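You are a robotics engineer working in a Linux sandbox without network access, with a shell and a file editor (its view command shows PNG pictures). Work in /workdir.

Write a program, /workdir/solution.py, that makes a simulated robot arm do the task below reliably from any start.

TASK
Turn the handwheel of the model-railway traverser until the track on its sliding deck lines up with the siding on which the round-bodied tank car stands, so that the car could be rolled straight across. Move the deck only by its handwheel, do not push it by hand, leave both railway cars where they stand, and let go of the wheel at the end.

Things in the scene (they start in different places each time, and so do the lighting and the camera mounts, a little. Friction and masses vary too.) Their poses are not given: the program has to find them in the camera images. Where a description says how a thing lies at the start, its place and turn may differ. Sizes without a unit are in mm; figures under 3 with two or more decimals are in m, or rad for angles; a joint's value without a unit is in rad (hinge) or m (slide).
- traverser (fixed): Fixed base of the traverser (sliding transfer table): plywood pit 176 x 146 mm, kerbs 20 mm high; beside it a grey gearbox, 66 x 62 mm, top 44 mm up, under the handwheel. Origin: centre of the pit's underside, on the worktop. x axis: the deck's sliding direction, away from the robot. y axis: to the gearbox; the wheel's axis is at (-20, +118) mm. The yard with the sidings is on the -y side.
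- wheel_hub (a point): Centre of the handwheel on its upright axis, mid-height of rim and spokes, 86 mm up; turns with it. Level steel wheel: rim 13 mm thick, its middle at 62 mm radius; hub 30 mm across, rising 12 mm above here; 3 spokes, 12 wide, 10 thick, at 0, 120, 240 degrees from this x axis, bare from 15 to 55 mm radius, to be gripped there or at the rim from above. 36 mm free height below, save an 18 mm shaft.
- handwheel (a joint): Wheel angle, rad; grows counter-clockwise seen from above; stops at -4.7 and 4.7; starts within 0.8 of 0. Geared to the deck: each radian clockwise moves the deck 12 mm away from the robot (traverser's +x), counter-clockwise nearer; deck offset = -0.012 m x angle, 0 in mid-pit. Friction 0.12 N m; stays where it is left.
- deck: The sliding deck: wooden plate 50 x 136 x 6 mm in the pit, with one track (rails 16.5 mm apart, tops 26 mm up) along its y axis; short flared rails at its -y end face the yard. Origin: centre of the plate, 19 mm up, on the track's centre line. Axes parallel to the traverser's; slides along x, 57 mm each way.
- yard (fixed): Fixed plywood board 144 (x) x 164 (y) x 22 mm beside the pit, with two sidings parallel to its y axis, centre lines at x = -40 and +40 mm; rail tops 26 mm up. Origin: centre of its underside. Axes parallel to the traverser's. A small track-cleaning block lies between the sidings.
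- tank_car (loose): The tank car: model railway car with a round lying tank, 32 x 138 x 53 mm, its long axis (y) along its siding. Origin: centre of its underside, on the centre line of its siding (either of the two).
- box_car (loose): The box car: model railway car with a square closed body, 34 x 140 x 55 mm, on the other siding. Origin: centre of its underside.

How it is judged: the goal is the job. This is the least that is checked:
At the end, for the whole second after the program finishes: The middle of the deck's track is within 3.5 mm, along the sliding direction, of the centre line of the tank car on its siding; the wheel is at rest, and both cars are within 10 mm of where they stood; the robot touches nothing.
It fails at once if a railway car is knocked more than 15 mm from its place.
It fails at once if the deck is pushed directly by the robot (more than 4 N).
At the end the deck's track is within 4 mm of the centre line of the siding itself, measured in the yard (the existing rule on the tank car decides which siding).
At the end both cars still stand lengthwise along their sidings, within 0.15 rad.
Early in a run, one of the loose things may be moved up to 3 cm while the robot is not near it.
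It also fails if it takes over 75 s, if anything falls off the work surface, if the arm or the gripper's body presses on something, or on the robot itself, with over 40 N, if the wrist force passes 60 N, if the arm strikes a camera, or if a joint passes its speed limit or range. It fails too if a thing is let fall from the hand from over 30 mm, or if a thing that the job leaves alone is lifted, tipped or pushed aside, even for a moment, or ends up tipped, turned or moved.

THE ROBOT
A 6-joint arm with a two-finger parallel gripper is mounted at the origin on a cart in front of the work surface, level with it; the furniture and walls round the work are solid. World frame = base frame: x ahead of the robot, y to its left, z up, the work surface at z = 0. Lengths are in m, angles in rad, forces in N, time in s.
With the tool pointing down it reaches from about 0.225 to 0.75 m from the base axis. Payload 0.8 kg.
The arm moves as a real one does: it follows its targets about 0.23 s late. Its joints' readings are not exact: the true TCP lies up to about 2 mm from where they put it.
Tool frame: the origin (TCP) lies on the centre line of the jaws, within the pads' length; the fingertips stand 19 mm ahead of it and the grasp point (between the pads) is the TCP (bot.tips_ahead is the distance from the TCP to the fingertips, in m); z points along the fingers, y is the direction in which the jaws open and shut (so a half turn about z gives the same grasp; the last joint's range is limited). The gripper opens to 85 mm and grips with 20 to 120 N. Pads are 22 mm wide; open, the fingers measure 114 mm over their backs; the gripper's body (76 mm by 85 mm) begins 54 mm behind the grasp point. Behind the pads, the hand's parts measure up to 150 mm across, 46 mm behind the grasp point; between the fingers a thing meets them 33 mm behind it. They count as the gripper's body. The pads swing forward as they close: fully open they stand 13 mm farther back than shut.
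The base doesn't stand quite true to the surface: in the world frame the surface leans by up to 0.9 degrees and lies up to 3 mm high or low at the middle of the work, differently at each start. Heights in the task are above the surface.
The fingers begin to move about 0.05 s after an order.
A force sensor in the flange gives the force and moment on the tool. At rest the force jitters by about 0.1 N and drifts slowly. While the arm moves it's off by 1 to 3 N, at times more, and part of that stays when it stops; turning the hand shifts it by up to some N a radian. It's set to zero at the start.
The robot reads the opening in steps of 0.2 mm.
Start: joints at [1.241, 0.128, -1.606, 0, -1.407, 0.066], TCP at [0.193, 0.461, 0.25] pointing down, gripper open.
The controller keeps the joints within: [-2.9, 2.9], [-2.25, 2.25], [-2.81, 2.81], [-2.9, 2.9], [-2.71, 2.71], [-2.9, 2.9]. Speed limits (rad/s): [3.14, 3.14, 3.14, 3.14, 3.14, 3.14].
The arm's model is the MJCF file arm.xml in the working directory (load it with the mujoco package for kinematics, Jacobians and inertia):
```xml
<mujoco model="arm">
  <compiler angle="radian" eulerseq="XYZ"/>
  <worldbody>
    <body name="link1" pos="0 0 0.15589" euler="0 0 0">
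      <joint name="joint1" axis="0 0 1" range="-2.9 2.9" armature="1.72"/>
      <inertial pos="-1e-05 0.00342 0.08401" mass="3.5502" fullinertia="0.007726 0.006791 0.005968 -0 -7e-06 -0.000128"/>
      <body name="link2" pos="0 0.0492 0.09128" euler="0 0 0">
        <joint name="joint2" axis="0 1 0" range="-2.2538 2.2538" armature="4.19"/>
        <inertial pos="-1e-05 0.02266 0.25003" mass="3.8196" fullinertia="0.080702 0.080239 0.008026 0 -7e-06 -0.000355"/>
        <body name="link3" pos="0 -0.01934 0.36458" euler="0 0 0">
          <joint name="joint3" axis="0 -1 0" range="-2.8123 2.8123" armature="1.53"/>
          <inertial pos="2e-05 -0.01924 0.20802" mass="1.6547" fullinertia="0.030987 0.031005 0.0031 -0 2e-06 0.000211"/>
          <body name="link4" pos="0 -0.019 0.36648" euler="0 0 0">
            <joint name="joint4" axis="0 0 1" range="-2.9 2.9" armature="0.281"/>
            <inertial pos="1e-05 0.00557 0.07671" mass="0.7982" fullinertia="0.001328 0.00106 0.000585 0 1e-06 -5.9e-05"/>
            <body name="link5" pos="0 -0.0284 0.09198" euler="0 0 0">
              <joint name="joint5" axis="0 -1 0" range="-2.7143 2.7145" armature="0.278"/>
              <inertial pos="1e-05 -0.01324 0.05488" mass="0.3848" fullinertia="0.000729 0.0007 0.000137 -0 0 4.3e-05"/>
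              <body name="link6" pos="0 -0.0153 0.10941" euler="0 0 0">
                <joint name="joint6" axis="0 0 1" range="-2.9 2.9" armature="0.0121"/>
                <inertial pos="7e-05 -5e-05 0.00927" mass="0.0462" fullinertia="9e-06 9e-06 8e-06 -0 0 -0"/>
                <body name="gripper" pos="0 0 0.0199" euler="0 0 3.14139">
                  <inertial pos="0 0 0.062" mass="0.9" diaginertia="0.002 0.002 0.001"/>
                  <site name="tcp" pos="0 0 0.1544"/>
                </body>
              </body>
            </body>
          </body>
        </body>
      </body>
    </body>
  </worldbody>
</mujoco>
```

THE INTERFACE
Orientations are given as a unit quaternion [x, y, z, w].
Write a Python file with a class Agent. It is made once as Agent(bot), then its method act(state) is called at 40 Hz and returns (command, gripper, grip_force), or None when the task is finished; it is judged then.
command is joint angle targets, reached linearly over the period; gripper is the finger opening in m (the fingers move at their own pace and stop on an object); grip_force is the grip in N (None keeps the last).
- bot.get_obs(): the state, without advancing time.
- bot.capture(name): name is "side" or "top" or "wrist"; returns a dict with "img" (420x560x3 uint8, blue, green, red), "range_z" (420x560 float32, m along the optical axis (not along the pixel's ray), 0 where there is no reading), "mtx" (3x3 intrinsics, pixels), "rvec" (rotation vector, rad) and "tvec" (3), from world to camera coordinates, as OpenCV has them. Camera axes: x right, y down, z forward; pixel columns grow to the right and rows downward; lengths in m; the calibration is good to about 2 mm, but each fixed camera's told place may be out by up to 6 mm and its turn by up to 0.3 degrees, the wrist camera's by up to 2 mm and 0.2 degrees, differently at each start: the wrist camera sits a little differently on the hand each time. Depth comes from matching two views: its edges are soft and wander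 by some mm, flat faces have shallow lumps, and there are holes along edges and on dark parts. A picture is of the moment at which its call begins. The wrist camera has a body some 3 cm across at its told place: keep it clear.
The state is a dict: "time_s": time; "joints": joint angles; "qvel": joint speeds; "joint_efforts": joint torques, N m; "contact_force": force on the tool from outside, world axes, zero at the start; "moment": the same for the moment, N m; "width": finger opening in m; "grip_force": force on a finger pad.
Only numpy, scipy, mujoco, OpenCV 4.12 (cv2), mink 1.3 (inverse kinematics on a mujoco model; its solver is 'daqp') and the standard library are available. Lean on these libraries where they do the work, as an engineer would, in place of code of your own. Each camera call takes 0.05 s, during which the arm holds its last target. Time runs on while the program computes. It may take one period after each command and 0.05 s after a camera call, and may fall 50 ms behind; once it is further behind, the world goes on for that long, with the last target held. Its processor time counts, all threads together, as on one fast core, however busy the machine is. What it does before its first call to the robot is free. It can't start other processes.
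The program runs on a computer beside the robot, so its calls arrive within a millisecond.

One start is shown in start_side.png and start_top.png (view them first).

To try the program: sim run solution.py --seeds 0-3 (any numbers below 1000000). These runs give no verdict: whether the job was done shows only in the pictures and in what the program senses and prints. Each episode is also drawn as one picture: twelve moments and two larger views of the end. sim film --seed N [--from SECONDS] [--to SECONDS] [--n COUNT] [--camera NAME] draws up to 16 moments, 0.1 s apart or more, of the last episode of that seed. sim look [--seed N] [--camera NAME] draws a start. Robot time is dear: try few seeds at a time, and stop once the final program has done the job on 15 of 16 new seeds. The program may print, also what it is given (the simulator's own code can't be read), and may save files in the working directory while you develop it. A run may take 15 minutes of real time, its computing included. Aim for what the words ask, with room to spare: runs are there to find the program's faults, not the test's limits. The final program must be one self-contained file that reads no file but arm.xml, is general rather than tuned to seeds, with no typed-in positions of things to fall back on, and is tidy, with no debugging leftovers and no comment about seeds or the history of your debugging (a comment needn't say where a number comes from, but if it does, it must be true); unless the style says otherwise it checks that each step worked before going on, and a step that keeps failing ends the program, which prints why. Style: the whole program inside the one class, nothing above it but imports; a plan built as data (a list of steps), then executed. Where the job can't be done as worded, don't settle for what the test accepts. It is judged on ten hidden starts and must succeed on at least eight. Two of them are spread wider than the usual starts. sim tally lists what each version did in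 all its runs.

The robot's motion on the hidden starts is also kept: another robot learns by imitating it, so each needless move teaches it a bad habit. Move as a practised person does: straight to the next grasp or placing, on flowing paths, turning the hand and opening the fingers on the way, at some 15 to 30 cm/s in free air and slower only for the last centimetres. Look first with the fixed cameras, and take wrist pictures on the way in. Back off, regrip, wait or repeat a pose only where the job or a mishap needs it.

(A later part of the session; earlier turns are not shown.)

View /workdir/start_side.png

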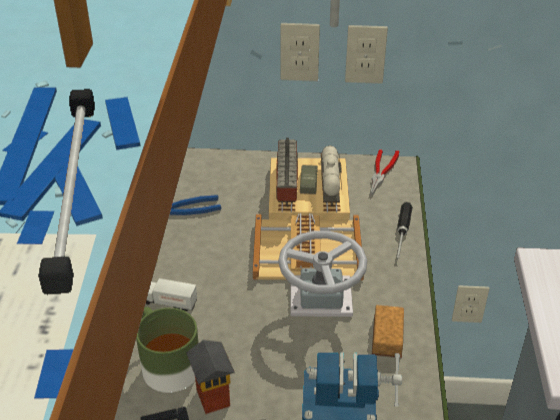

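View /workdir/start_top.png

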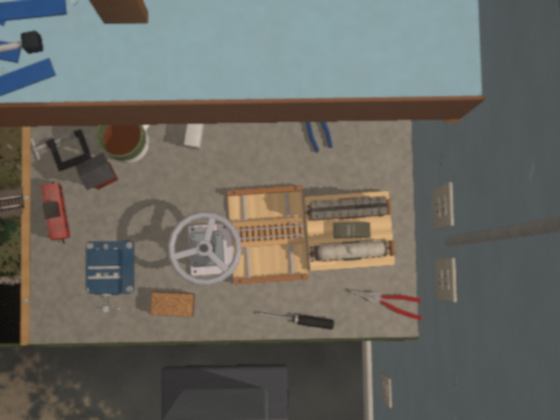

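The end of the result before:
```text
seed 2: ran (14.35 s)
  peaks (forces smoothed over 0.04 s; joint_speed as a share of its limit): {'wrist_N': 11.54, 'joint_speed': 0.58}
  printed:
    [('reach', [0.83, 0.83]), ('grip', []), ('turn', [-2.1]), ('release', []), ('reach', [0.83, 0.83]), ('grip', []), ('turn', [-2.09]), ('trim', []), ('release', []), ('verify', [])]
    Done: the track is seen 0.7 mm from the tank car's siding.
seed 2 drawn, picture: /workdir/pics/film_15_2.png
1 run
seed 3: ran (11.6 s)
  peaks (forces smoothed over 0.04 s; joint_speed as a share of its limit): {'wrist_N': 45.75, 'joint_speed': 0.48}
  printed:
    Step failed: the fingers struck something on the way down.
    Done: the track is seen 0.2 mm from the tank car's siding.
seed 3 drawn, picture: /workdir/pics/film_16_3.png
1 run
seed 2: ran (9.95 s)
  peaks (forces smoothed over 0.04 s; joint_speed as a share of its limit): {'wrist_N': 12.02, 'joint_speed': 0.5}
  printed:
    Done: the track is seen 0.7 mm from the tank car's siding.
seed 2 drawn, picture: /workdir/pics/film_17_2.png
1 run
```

```bash
cd /workdir; rm f1.py f2.py; cat solution.py; sim run solution.py --seeds 100-107
```

```text
import cv2
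import mink
import mujoco
import numpy as np
from scipy.ndimage import gaussian_filter1d
from scipy.optimize import least_squares
from scipy.spatial.transform import Rotation


class Agent:
    """Lines a traverser's deck up with the tank car's siding by turning its handwheel.

    The top camera gives the wheel, the sidings and the deck's track, and from them the
    turn that is needed. The hand takes a spoke from above, chosen so that the last joint
    can make the whole turn, and carries it round the wheel's axis. The top
    camera checks the result before and after the wheel is let go.

    Positions are in the bench frame: the world frame levelled to the work surface.
    A hand pose is [x, y, z, yaw], fingers down, yaw being the heading of the tool's x axis.
    "Across" is the deck's sliding direction and "along" the direction of the tracks,
    both measured from `origin`, the wheel's axis as the top camera sees it, so that this
    camera's own error cancels. The hand works from `hub`, which the wrist camera refines.
    """

    class StepFailed(Exception):
        """A step's check did not pass; the message says why."""

    # The traverser and the yard.
    WHEEL_HEIGHT = 0.086
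    RIM_RADIUS = 0.062
    RIM_HALF_THICKNESS = 0.0065
    SPOKE_WIDTH = 0.012
    SPOKE_PITCH = 2 * np.pi / 3
    DECK_PER_RAD = -0.012
    PIT_ACROSS = 0.020
    DECK_TRAVEL = 0.057
    RAIL_HEIGHT = 0.026
    RAIL_SPACING = 0.0175
    YARD_HEIGHT = 0.022
    YARD_WIDTH = 0.144
    SIDING_OFFSET = 0.040
    CAR_HEIGHT = 0.075
    CAR_WAIST = 0.050
    CAR_WIDTH = 0.034
    DECK_ALONG = (-0.170, -0.080)
    YARD_ALONG = (-0.345, -0.205)
    CARS_ALONG = (-0.315, -0.235)

    # The hand and its motion.
    PERIOD = 0.025
    LAG = 0.23
    WRIST_RANGE = 2.9
    WRIST_MARGIN = 0.12
    GRIP_RADIUS = 0.033
    GRIP_HEIGHT = 0.005
    HOVER = 0.07
    LIFT = 0.05
    WIDE_OPEN = 0.085
    OPENING = 0.032
    GRIP_FORCE = 30.0
    TRAVEL_SPEED = 0.28
    SWING_RATE = 2.0
    TURN_RATE = 1.5
    YIELD_RATE = 0.0003  # m/s per N
    BUMP_FORCE = 12.0
    JAM_FORCE = 42.0

    # Acceptance.
    TRIM_TOLERANCE = 0.0015
    FINAL_TOLERANCE = 0.002
    ATTEMPTS = 3

    def __init__(self, bot):
        self.bot = bot
        model = mujoco.MjModel.from_xml_path("arm.xml")
        self.arm = mink.Configuration(model)
        self.tcp_task = mink.FrameTask("tcp", "site", position_cost=1.0, orientation_cost=0.3)
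        self.joint_limits = [mink.ConfigurationLimit(model)]
        self.state = None
        self.joints = None
        self.pose = None
        self.opening = None
        self.bench = np.eye(4)
        self.origin = None
        self.hub = None
        self.yaw = None
        self.siding = None
        self.spoke_at_siding = None
        self.free_force = None
        self.program = self.run()

    def act(self, state):
        self.state = state
        if self.joints is None:
            self.joints = np.array(state["joints"])
            self.opening = state["width"]
        if next(self.program, True):
            return None
        return self.joints, self.opening, self.GRIP_FORCE

    # ------------------------------------------------------------------ seeing

    def unpack(self, shot):
        """A picture, with its bench-frame projection matrix and points (NaN without depth)."""
        to_camera = np.eye(4)
        to_camera[:3, :3] = cv2.Rodrigues(np.asarray(shot["rvec"], float))[0]
        to_camera[:3, 3] = np.ravel(shot["tvec"])
        projection = shot["mtx"] @ (to_camera @ self.bench)[:3]
        depth = np.where(shot["range_z"] > 0, shot["range_z"], np.float32("nan"))
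        rows, cols = np.indices(depth.shape, np.float32)
        back = np.linalg.inv(np.vstack([projection, [0, 0, 0, 1]]))[:3]
        points = cv2.transform(cv2.merge([cols * depth, rows * depth, depth]), back)
        return {"image": shot["img"].astype(np.float32), "points": points,
                "height": points[..., 2].copy(), "projection": projection}

    @staticmethod
    def rectify(view, layer, origin, yaw, xs, ys, height):
        """Resamples an image layer on a level grid (columns xs, rows ys) at the given height."""
        c, s = np.cos(yaw), np.sin(yaw)
        place = np.array([[c, -s, origin[0]], [s, c, origin[1]], [0, 0, height], [0, 0, 1]])
        grid = np.array([[xs[1] - xs[0], 0, xs[0]], [0, ys[1] - ys[0], ys[0]], [0, 0, 1]])
        return cv2.warpPerspective(layer, view["projection"] @ place @ grid, (len(xs), len(ys)),
                                   flags=cv2.INTER_LINEAR | cv2.WARP_INVERSE_MAP)

    def cross_section(self, view, layer, yaw, across, along, height):
        """The mean of a layer along the tracks, at each of the given places across them."""
        strip = self.rectify(view, layer, self.origin, yaw, across, np.arange(*along, 0.002), height)
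        seen = np.isfinite(strip)
        return np.where(seen, strip, 0).sum(0) / np.maximum(seen.sum(0), 1)

    def find_bench(self, view):
        """The bench frame, from a plane through the work surface."""
        points = view["points"][::4, ::4].reshape(-1, 3).astype(float)
        points = points[(np.abs(points[:, 2]) < 0.025) & (np.hypot(*points[:, :2].T) < 0.75)]
        if len(points) < 300:
            raise self.StepFailed("the work surface is not in view")
        design = np.c_[points[:, :2], np.ones(len(points))]
        a, b, c = least_squares(lambda w: design @ w - points[:, 2], [0, 0, np.median(points[:, 2])],
                                loss="cauchy", f_scale=0.003).x
        tilt = np.eye(4)
        tilt[:3, :3] = Rotation.from_rotvec([b, -a, 0]).as_matrix()
        tilt[2, 3] = c
        return self.bench @ tilt

    def spot_wheel(self, view):
        """The rough place of the wheel: a free-standing ring at the wheel's height."""
        cell, top = 0.002, self.WHEEL_HEIGHT + 0.004
        xs, ys = np.arange(0.1, 0.85, cell), np.arange(-0.6, 0.6, cell)
        level = (np.abs(view["height"] - top) < 0.02).astype(np.float32)
        plan_view = self.rectify(view, level, (0, 0), 0, xs, ys, top)
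        off_rim = np.abs(np.hypot(*np.mgrid[-42:43, -42:43]) * cell - self.RIM_RADIUS)
        rim, beside = off_rim < 0.005, (off_rim > 0.013) & (off_rim < 0.021)
        match = cv2.filter2D(plan_view, -1, rim / rim.sum() - beside / beside.sum())
        _, score, _, (col, row) = cv2.minMaxLoc(match)
        if score < 0.35:
            raise self.StepFailed("the handwheel is not in view")
        return np.array([xs[col], ys[row], self.WHEEL_HEIGHT])

    def fit_wheel(self, view, guess):
        """The wheel's centre and the heading of a spoke, fitted to the depth near a guess."""
        points = view["points"][np.abs(view["height"] - guess[2] - 0.004) < 0.016].astype(float)
        points = points[np.hypot(*(points[:, :2] - guess[:2]).T) < self.RIM_RADIUS + 0.025]
        points = points[::1 + len(points) // 3000]
        hub = guess
        for band in (0.018, 0.010):
            rim = points[np.abs(np.hypot(*(points[:, :2] - hub[:2]).T) - self.RIM_RADIUS) < band]
            sectors = np.histogram(np.arctan2(*(rim[:, :2] - hub[:2]).T), 24, (-np.pi, np.pi))[0]
            if np.count_nonzero(sectors > 3) < 14:
                raise self.StepFailed("too little of the wheel's rim is in view")
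            centre = least_squares(lambda c: np.hypot(*(rim[:, :2] - c).T) - self.RIM_RADIUS, hub[:2],
                                   loss="soft_l1", f_scale=0.005).x
            crest = np.abs(np.hypot(*(rim[:, :2] - centre).T) - self.RIM_RADIUS) < 0.003
            hub = np.r_[centre, np.median(rim[crest, 2]) - self.RIM_HALF_THICKNESS]
        offsets = (points[:, :2] - hub[:2]) @ [1, 1j]
        offsets = offsets[(np.abs(offsets) > 0.024) & (np.abs(offsets) < 0.048)]
        threefold = np.exp(3j * np.angle(offsets)).sum() / max(len(offsets), 1)
        if len(offsets) < 30 or abs(threefold) < 0.5:
            raise self.StepFailed("the wheel's spokes cannot be made out")
        return hub, np.angle(threefold) / 3

    def find_yard(self, view):
        """The heading of the sliding direction, and the middle of the yard across it."""
        # Roughly: the heading at which the two cars stand square on either side of the pit's middle.
        across = self.PIT_ACROSS + np.arange(-0.08, 0.081, 0.002)
        on_car = np.abs(np.abs(across - self.PIT_ACROSS) - self.SIDING_OFFSET) < self.CAR_WIDTH / 2
        raised = (np.abs(view["height"] - self.CAR_HEIGHT) < 0.025).astype(np.float32)
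        yaws = np.arange(-0.9, 0.9, 0.02)
        scores = [self.cross_section(view, raised, yaw, across, self.CARS_ALONG, self.CAR_HEIGHT)
                  @ (on_car / on_car.sum() - ~on_car / (~on_car).sum()) for yaw in yaws]
        if max(scores) < 0.3:
            raise self.StepFailed("the two cars are not in view beside the traverser")

        # Finely: the heading that makes the long edges of the pit, track and yard sharpest.
        step = 0.0005
        across = self.PIT_ACROSS + np.arange(-0.125, 0.125, step)
        grey = view["image"].mean(2)
        yaws = yaws[np.argmax(scores)] + np.arange(-0.12, 0.12, 0.003)
        sharpness = [sum(np.square(np.diff(self.cross_section(view, grey, yaw, across[::2], along,
                                                              self.YARD_HEIGHT))).sum()
                         for along in (self.YARD_ALONG, self.DECK_ALONG)) for yaw in yaws]
        yaw = yaws[np.argmax(gaussian_filter1d(sharpness, 2))]

        # The yard's middle lies halfway between the two edges of its yellow plywood.
        blue, green, red = cv2.split(view["image"])
        yellowness = ((red + green) / 2 - blue) / (grey + 10)
        section = self.cross_section(view, yellowness, yaw, across, self.YARD_ALONG, self.YARD_HEIGHT)
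        slope = gaussian_filter1d(section, 3, order=1) / step
        middles = self.PIT_ACROSS + np.arange(-0.03, 0.03, 0.0001)
        rising = np.interp(middles - self.YARD_WIDTH / 2, across, slope)
        falling = -np.interp(middles + self.YARD_WIDTH / 2, across, slope)
        best = np.argmax(rising + falling)
        if min(rising[best], falling[best]) < 5:
            raise self.StepFailed("the yard's edges cannot be made out")
        return yaw, middles[best]

    def find_tank_siding(self, views, middle):
        """The siding of the tank car, whose round top is far less bulky than a square one."""
        sidings = middle + np.array([-1, 1]) * self.SIDING_OFFSET
        bulk = np.ones(2)
        for view in views:
            points = view["points"][(view["height"] > self.CAR_WAIST) & (view["height"] < 0.11)]
            local = (points[:, :2] - self.origin) @ [1, 1j] * np.exp(-1j * self.yaw)
            in_yard = (local.imag > self.YARD_ALONG[0]) & (local.imag < self.YARD_ALONG[1])
            for i, siding in enumerate(sidings):
                car = in_yard & (np.abs(local.real - siding) < self.CAR_WIDTH)
                bulk[i] *= 0.1 + np.sum(points[car, 2] - self.CAR_WAIST)
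        if bulk.max() < 1.3 * bulk.min():
            raise self.StepFailed("the tank car cannot be told from the box car")
        return sidings[np.argmin(bulk)]

    def find_track(self, view):
        """The middle of the deck's track: two thin steel lines on the wood."""
        step = 0.0005
        across = self.PIT_ACROSS + np.arange(-0.085, 0.085, step)
        blueness = view["image"][..., 0] / (view["image"].mean(2) + 10)
        blueness[view["height"] > self.RAIL_HEIGHT + 0.025] = np.nan
        section = self.cross_section(view, blueness, self.yaw, across, self.DECK_ALONG, self.RAIL_HEIGHT)
        ridge = gaussian_filter1d(section, 2) - gaussian_filter1d(section, 8)
        middles = self.PIT_ACROSS + np.arange(-1, 1, 0.002) * (self.DECK_TRAVEL + 0.003)
        rails = [np.interp(middles + side * self.RAIL_SPACING / 2, across, ridge) for side in (-1, 1)]
        contrast = np.sqrt(np.prod(np.maximum(rails, 0), axis=0))
        if contrast.max() < 0.02:
            raise self.StepFailed("the deck's rails cannot be made out")
        return middles[np.argmax(contrast)]

    def turn_needed(self, view=None):
        """The turn of the wheel that would bring the deck's track to the siding."""
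        track = self.find_track(view or self.unpack(self.bot.capture("top")))
        return (self.siding - track) / self.DECK_PER_RAD

    def survey(self):
        """Finds the wheel and the tank car's siding with the fixed cameras; returns the turn needed."""
        shots = [self.bot.capture(name) for name in ("top", "side")]
        self.bench = self.find_bench(self.unpack(shots[0]))
        top, side = map(self.unpack, shots)
        hub, spoke = self.fit_wheel(top, self.spot_wheel(top))
        self.origin, self.hub = hub[:2], np.r_[hub[:2], self.WHEEL_HEIGHT]
        self.yaw, middle = self.find_yard(top)
        self.siding = self.find_tank_siding((top, side), middle)
        if abs(self.siding - self.PIT_ACROSS) > self.DECK_TRAVEL + self.FINAL_TOLERANCE:
            raise self.StepFailed("the tank car's siding lies beyond the deck's travel")
        turn = self.turn_needed(top)
        self.spoke_at_siding = spoke + turn
        return turn

    # ------------------------------------------------------------------ moving

    @staticmethod
    def wrap(angle, period=2 * np.pi):
        return (angle + period / 2) % period - period / 2

    @staticmethod
    def progress(elapsed, duration):
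        """The share of a move that is done: a smooth start, a steady middle and a smooth stop."""
        ramp = min(0.6, duration / 2)
        t = np.clip(elapsed, 0, duration)

        def run_up(u):
            return u - ramp / 2 if u > ramp else (u - ramp / np.pi * np.sin(np.pi * u / ramp)) / 2

        if t < duration / 2:
            return run_up(t) / (duration - ramp)
        return 1 - run_up(duration - t) / (duration - ramp)

    def hand_pose(self, joints):
        """The hand pose at the given joint angles."""
        self.arm.update(np.array(joints))
        tcp = np.linalg.solve(self.bench, self.arm.get_transform_frame_to_world("tcp", "site").as_matrix())
        return np.r_[tcp[:3, 3], np.arctan2(tcp[1, 0], tcp[0, 0])]

    def command(self, pose):
        """Sets the joint targets for a hand pose."""
        target = np.eye(4)
        target[:3, :3] = Rotation.from_euler("xz", [np.pi, pose[3]]).as_matrix()
        target[:3, 3] = pose[:3]
        self.tcp_task.set_target(mink.SE3.from_matrix(self.bench @ target))
        self.arm.update(self.joints)
        for _ in range(2):
            step = mink.solve_ik(self.arm, [self.tcp_task], 1.0, "daqp", 1e-6, limits=self.joint_limits)
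            self.arm.integrate_inplace(step, 1.0)
        if np.linalg.norm(self.tcp_task.compute_error(self.arm)) > 0.01:
            raise self.StepFailed("the arm cannot reach the pose asked of it")
        self.joints, self.pose = self.arm.q, np.array(pose)

    def clock(self):
        """Yields, once per tick, the time from the first call to the end of that tick."""
        start = self.bot.get_obs()["time_s"]
        while True:
            yield max(self.state["time_s"] - start, 0) + self.PERIOD

    def force(self):
        """The force on the tool, less the sensor's reading in free air just above the wheel."""
        return self.state["contact_force"] - self.free_force

    def grip_pose(self, heading, yaw):
        """The hand pose that holds the spoke with the given heading."""
        reach = self.GRIP_RADIUS * np.array([np.cos(heading), np.sin(heading)])
        return np.r_[self.hub + np.r_[reach, self.GRIP_HEIGHT], yaw]

    def wrist_angle(self, pose):
        """The last joint's angle at a hand pose: it makes up for the swing of the base."""
        swing = np.arctan2(pose[1], pose[0]) - np.arctan2(self.pose[1], self.pose[0])
        return self.joints[5] + swing - (pose[3] - self.pose[3])

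    # ------------------------------------------------------------------ steps

    def reach(self, heading, yaw):
        """Sweeps over the wheel and down astride a spoke, correcting the aim by the wrist camera."""
        start, aim = self.pose, self.grip_pose(heading, yaw)
        down = np.array([0, 0, -self.HOVER, 0])
        sweep = aim - down - start
        arrive = 0.6 + max(np.linalg.norm(sweep[:3]) / self.TRAVEL_SPEED, abs(sweep[3]) / self.SWING_RATE)
        moves = [(0, arrive, sweep), (arrive - 0.25, 1.15, down)]
        corrected = False
        self.opening = self.WIDE_OPEN  # keeps the fingers out of the wrist picture
        for t in self.clock():
            if not corrected and t > arrive - 0.15:
                corrected, self.free_force = True, self.state["contact_force"]
                self.hub, spoke = self.fit_wheel(self.unpack(self.bot.capture("wrist")), self.hub)
                twist = self.wrap(spoke - heading, self.SPOKE_PITCH)
                self.spoke_at_siding += twist
                moves.append((t + 0.05, 0.45, self.grip_pose(heading + twist, yaw + twist) - aim))
                self.opening = self.OPENING
            elif corrected and self.force()[2] > self.BUMP_FORCE:
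                raise self.StepFailed("the fingers struck something on the way down")
            self.command(start + sum(self.progress(t - begin, span) * shift for begin, span, shift in moves))
            yield
            if t > arrive + 0.9:
                if np.linalg.norm(self.hand_pose(self.state["joints"])[:3] - self.pose[:3]) < 0.004:
                    return
                if t > arrive + 2.5:
                    raise self.StepFailed("the hand did not get down to the spoke")

    def grip(self):
        """Closes on the spoke and checks that it is a spoke's width that is held."""
        self.opening = 0.0
        for t in self.clock():
            yield
            held = self.state["grip_force"] > self.GRIP_FORCE / 2
            if held and abs(self.state["width"] - self.SPOKE_WIDTH) < 0.003:
                return
            if t > 1.5:
                raise self.StepFailed(f"no spoke in the grip (opening {1e3 * self.state['width']:.1f} mm)")

    def turn(self, angle):
        """Carries the spoke round the wheel's axis without bearing down on it.

        Only the height yields to force: the sideways readings drift as the hand turns,
        and the arm's own give takes up the small sideways errors.
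        """
        start, rise = self.pose, 0.0

        def turned(by):
            return np.r_[self.hub + Rotation.from_euler("z", by).apply(start[:3] - self.hub), start[3] + by]

        if abs(self.wrist_angle(turned(angle))) > self.WRIST_RANGE - 0.02:
            raise self.StepFailed("the wrist has no room for the turn")
        duration = 0.6 + abs(angle) / self.TURN_RATE
        for t in self.clock():
            rise = np.clip(rise + self.force()[2] * self.YIELD_RATE * self.PERIOD, -0.003, 0.003)
            self.command(turned(angle * self.progress(t, duration)) + [0, 0, rise, 0])
            yield
            wrist_lag = abs(self.state["joints"][5] - self.joints[5])
            stalled = wrist_lag > 2 * self.LAG * self.TURN_RATE or t > duration + 1.5
            if stalled or np.linalg.norm(self.force()) > self.JAM_FORCE:
                raise self.StepFailed("the wheel resists the turn")
            if abs(self.state["width"] - self.SPOKE_WIDTH) > 0.005:
                raise self.StepFailed("the spoke slipped in the grip")
            if t > duration and wrist_lag < 0.02:
                return

    def trim(self):
        """Checks the track against the siding while the wheel is still held; corrects it if off."""
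        for _ in range(self.ATTEMPTS):
            angle = self.turn_needed()
            if abs(angle * self.DECK_PER_RAD) < self.TRIM_TOLERANCE:
                return
            yield from self.turn(angle)
        raise self.StepFailed("the deck does not follow the wheel")

    def release(self):
        """Opens the fingers and lifts the hand clear of the wheel."""
        self.opening = self.OPENING
        for t in self.clock():
            if self.state["width"] > self.OPENING - 0.012 or t > 1.0:
                break
            yield
        start = self.pose
        rise = max(self.hub[2] + self.GRIP_HEIGHT + self.LIFT - start[2], 0)
        for t in self.clock():
            self.command(start + [0, 0, rise * self.progress(t, 0.6), 0])
            yield
            if t > 0.6 + self.LAG:
                break
        if self.hand_pose(self.state["joints"])[2] < self.pose[2] - 0.02 or self.state["grip_force"] > 2:
            raise self.StepFailed("the hand did not come clear of the wheel")

    def verify(self):
        """Checks that the track still lines up now that the wheel is free."""
        error = abs(self.turn_needed() * self.DECK_PER_RAD)
        if error > self.FINAL_TOLERANCE:
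            raise self.StepFailed(f"the track stands {1e3 * error:.1f} mm off the siding")
        print(f"Done: the track is seen {1e3 * error:.1f} mm from the tank car's siding.")
        yield

    # ------------------------------------------------------------------ the plan

    def choose_grip(self, turn, last_yaw):
        """The spoke's heading, hand yaw and stroke that go farthest, for the least twist of the hand."""
        limit, options = self.WRIST_RANGE - self.WRIST_MARGIN, []
        for heading in self.spoke_at_siding - turn + self.SPOKE_PITCH * np.arange(3):
            for yaw in last_yaw + self.wrap(heading - last_yaw, np.pi) + np.pi * np.arange(-2, 3):
                if abs(self.wrist_angle(self.grip_pose(heading, yaw))) < limit:
                    wrist = self.wrist_angle(self.grip_pose(heading + turn, yaw + turn))
                    short = np.clip(wrist, -limit, limit) - wrist
                    options.append((abs(short), abs(yaw - last_yaw), heading, yaw, turn - short))
        return min(options)[2:]

    def make_plan(self, turn):
        """The steps, as (step, arguments), for a turn; it is split only if the wrist cannot make it in one."""
        plan, yaw = [], self.pose[3]
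        while abs(turn * self.DECK_PER_RAD) > self.TRIM_TOLERANCE:
            heading, yaw, stroke = self.choose_grip(turn, yaw)
            plan += [(self.reach, (heading, yaw)), (self.grip, ()), (self.turn, (stroke,))]
            turn, yaw = turn - stroke, yaw + stroke
            if abs(turn * self.DECK_PER_RAD) <= self.TRIM_TOLERANCE:
                plan.append((self.trim, ()))
            plan.append((self.release, ()))
        return plan + [(self.verify, ())]

    def run(self):
        """Plans and executes; after a failed step lets go, looks again and plans anew."""
        for _ in range(self.ATTEMPTS):
            try:
                turn = self.survey() if self.spoke_at_siding is None else self.turn_needed()
                self.pose = self.hand_pose(self.joints)
                for step, arguments in self.make_plan(turn):
                    yield from step(*arguments)
                return
            except self.StepFailed as failure:
                print(f"Step failed: {failure}.")
            if self.pose is None:
                yield
                continue
            try:
                self.joints = np.array(self.state["joints"])
                self.pose = self.hand_pose(self.joints)
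                yield from self.release()
            except self.StepFailed as failure:
                print(f"Stopping: {failure}.")
                return
        print(f"Stopping: the job is not done after {self.ATTEMPTS} attempts.")
seed 100: ran (8.55 s)
  peaks (forces smoothed over 0.04 s; joint_speed as a share of its limit): {'wrist_N': 9.71, 'joint_speed': 0.47}
  printed:
    Done: the track is seen 0.2 mm from the tank car's siding.
seed 101: ran (9.42 s, 0.05 s of it while the program computed)
  peaks (forces smoothed over 0.04 s; joint_speed as a share of its limit): {'wrist_N': 11.92, 'joint_speed': 0.5}
  printed:
    Done: the track is seen 0.6 mm from the tank car's siding.
seed 102: ran (9.17 s)
  peaks (forces smoothed over 0.04 s; joint_speed as a share of its limit): {'wrist_N': 8.45, 'joint_speed': 0.49}
  printed:
    Done: the track is seen 0.3 mm from the tank car's siding.
seed 103: ran (8.9 s)
  peaks (forces smoothed over 0.04 s; joint_speed as a share of its limit): {'wrist_N': 11.86, 'joint_speed': 0.44}
  printed:
    Done: the track is seen 0.3 mm from the tank car's siding.
seed 104: ran (8.85 s, 0.05 s of it while the program computed)
  peaks (forces smoothed over 0.04 s; joint_speed as a share of its limit): {'wrist_N': 9.37, 'joint_speed': 0.44}
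  printed:
    Done: the track is seen 0.3 mm from the tank car's siding.
seed 105: ran (9.32 s)
  peaks (forces smoothed over 0.04 s; joint_speed as a share of its limit): {'wrist_N': 12.79, 'joint_speed': 0.5}
  printed:
    Done: the track is seen 0.2 mm from the tank car's siding.
seed 106: ran (9.82 s)
  peaks (forces smoothed over 0.04 s; joint_speed as a share of its limit): {'wrist_N': 9.75, 'joint_speed': 0.5}
  printed:
    Done: the track is seen 0.3 mm from the tank car's siding.
seed 107: ran (8.62 s)
  peaks (forces smoothed over 0.04 s; joint_speed as a share of its limit): {'wrist_N': 10.12, 'joint_speed': 0.49}
  printed:
    Done: the track is seen 0.2 mm from the tank car's siding.
seed 100 drawn, picture: /workdir/pics/film_25_100.png
seed 101 drawn, picture: /workdir/pics/film_25_101.png
seed 102 drawn, picture: /workdir/pics/film_25_102.png
seed 103 drawn, picture: /workdir/pics/film_25_103.png
seed 104 drawn, picture: /workdir/pics/film_25_104.png
seed 105 drawn, picture: /workdir/pics/film_25_105.png
seed 106 drawn, picture: /workdir/pics/film_25_106.png
seed 107 drawn, picture: /workdir/pics/film_25_107.png
8 run
```

```bash
cd /workdir; sim run solution.py --seeds 108-115 | grep -v drawn; python3 -c "
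import cv2,glob,numpy as np
I=[cv2.resize(cv2.imread(glob.glob('pics/film_*_%d.png'%s)[0])[770:1010,740:1070],None,fx=1.5,fy=1.5,interpolation=cv2.INTER_CUBIC) for s in range(100,116)]
cv2.imwrite('pics/ends.png',np.vstack([np.hstack(I[i:i+4]) for i in range(0,16,4)]))"; sim tally
```

View /workdir/pics/ends.png

View /workdir/pics/film_25_106.png

```text
seed 108: ran (9.27 s)
  peaks (forces smoothed over 0.04 s; joint_speed as a share of its limit): {'wrist_N': 8.46, 'joint_speed': 0.5}
  printed:
    Done: the track is seen 0.3 mm from the tank car's siding.
seed 109: ran (8.87 s)
  peaks (forces smoothed over 0.04 s; joint_speed as a share of its limit): {'wrist_N': 15.52, 'joint_speed': 0.45}
  printed:
    Done: the track is seen 0.3 mm from the tank car's siding.
seed 110: ran (8.92 s)
  peaks (forces smoothed over 0.04 s; joint_speed as a share of its limit): {'wrist_N': 12.22, 'joint_speed': 0.49}
  printed:
    Done: the track is seen 0.5 mm from the tank car's siding.
seed 111: ran (9.52 s)
  peaks (forces smoothed over 0.04 s; joint_speed as a share of its limit): {'wrist_N': 9.72, 'joint_speed': 0.5}
  printed:
    Done: the track is seen 0.3 mm from the tank car's siding.
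seed 112: ran (8.67 s)
  peaks (forces smoothed over 0.04 s; joint_speed as a share of its limit): {'wrist_N': 12.78, 'joint_speed': 0.45}
  printed:
    Done: the track is seen 0.7 mm from the tank car's siding.
seed 113: ran (8.72 s)
  peaks (forces smoothed over 0.04 s; joint_speed as a share of its limit): {'wrist_N': 21.99, 'joint_speed': 0.44}
  printed:
    Done: the track is seen 0.7 mm from the tank car's siding.
seed 114: ran (9.67 s)
  peaks (forces smoothed over 0.04 s; joint_speed as a share of its limit): {'wrist_N': 8.83, 'joint_speed': 0.5}
  printed:
    Done: the track is seen 0.3 mm from the tank car's siding.
seed 115: ran (9.72 s)
  peaks (forces smoothed over 0.04 s; joint_speed as a share of its limit): {'wrist_N': 19.68, 'joint_speed': 0.45}
  printed:
    Done: the track is seen 0.2 mm from the tank car's siding.
8 run
version 1, grab.py: 8 runs, on seeds 0-7; peak wrist force 0 N, highest fall 0 mm, largest shift of a thing to be left alone 0 mm
version 2, solution.py: 2 runs, on seeds 0-1; peak wrist force 18 N, highest fall 0 mm, largest shift of a thing to be left alone 0 mm
version 3, solution.py: 4 runs, on seeds 0-3; peak wrist force 26 N, highest fall 0 mm, largest shift of a thing to be left alone 0 mm
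version 4, f1.py: 1 runs, on seeds 2; peak wrist force 12 N, highest fall 0 mm, largest shift of a thing to be left alone 0 mm
version 5, f2.py: 1 runs, on seeds 3; peak wrist force 46 N, highest fall 0 mm, largest shift of a thing to be left alone 0 mm
version 6, solution.py as it stands: 17 runs, on seeds 2,100-115; peak wrist force 22 N, highest fall 0 mm, largest shift of a thing to be left alone 0 mm
```

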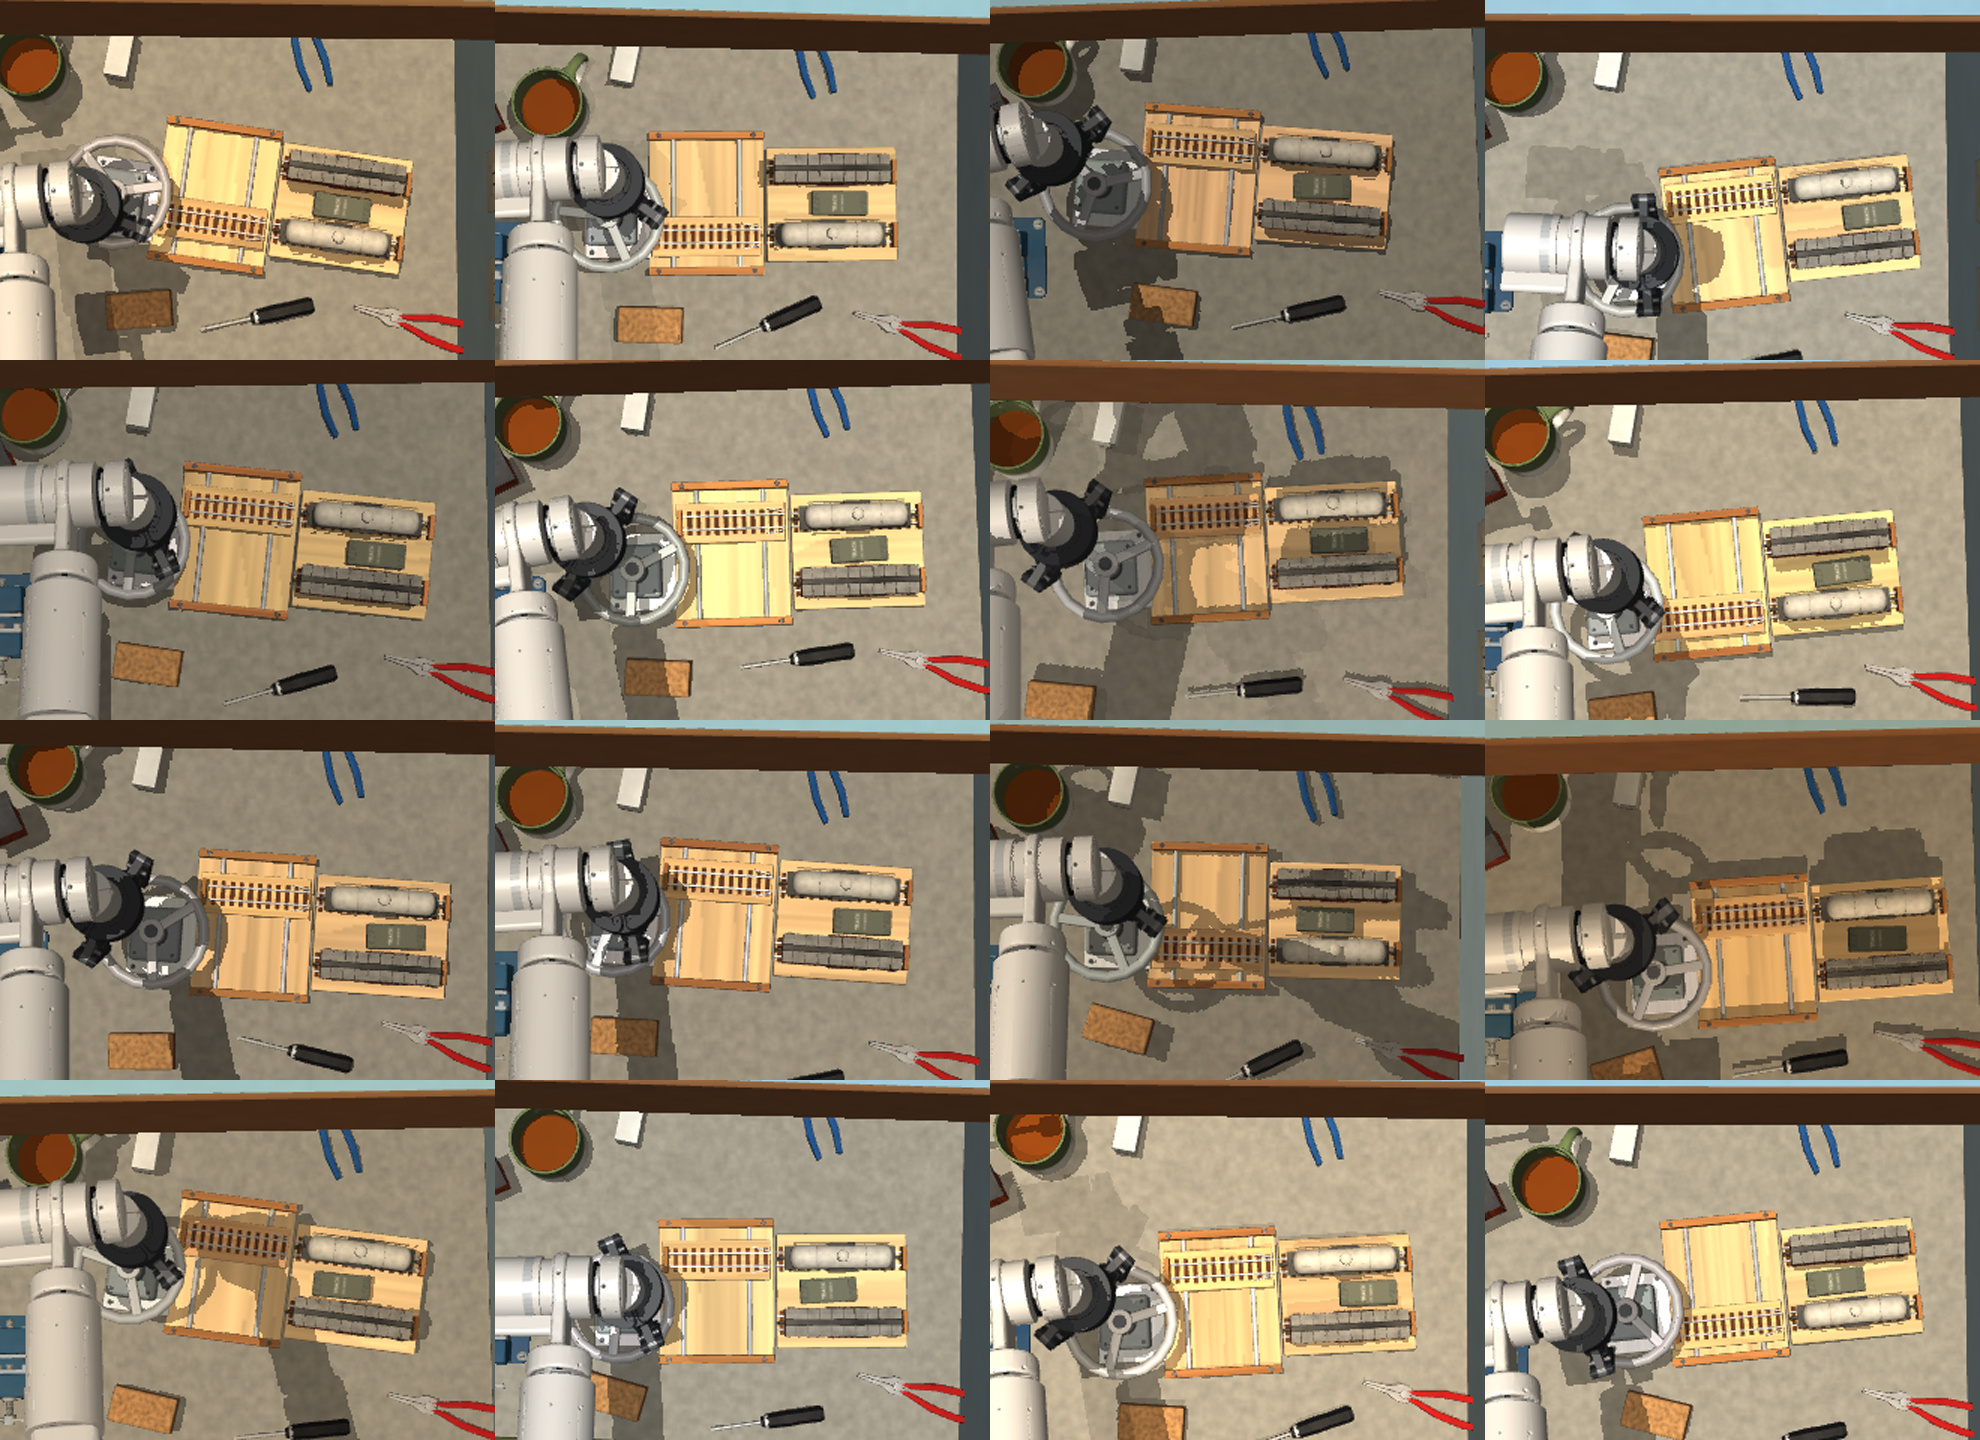

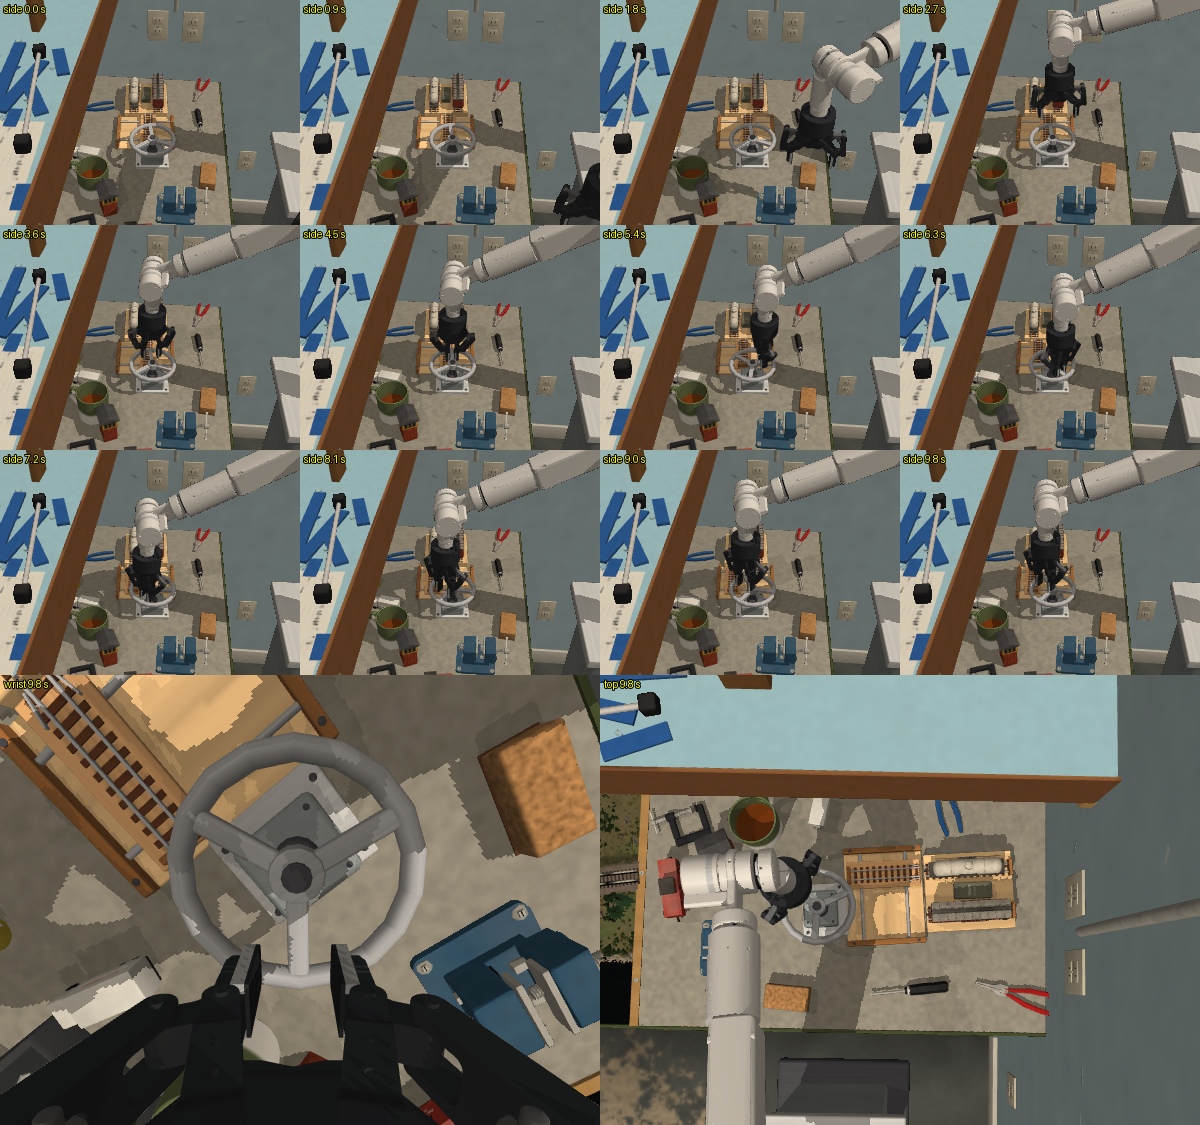

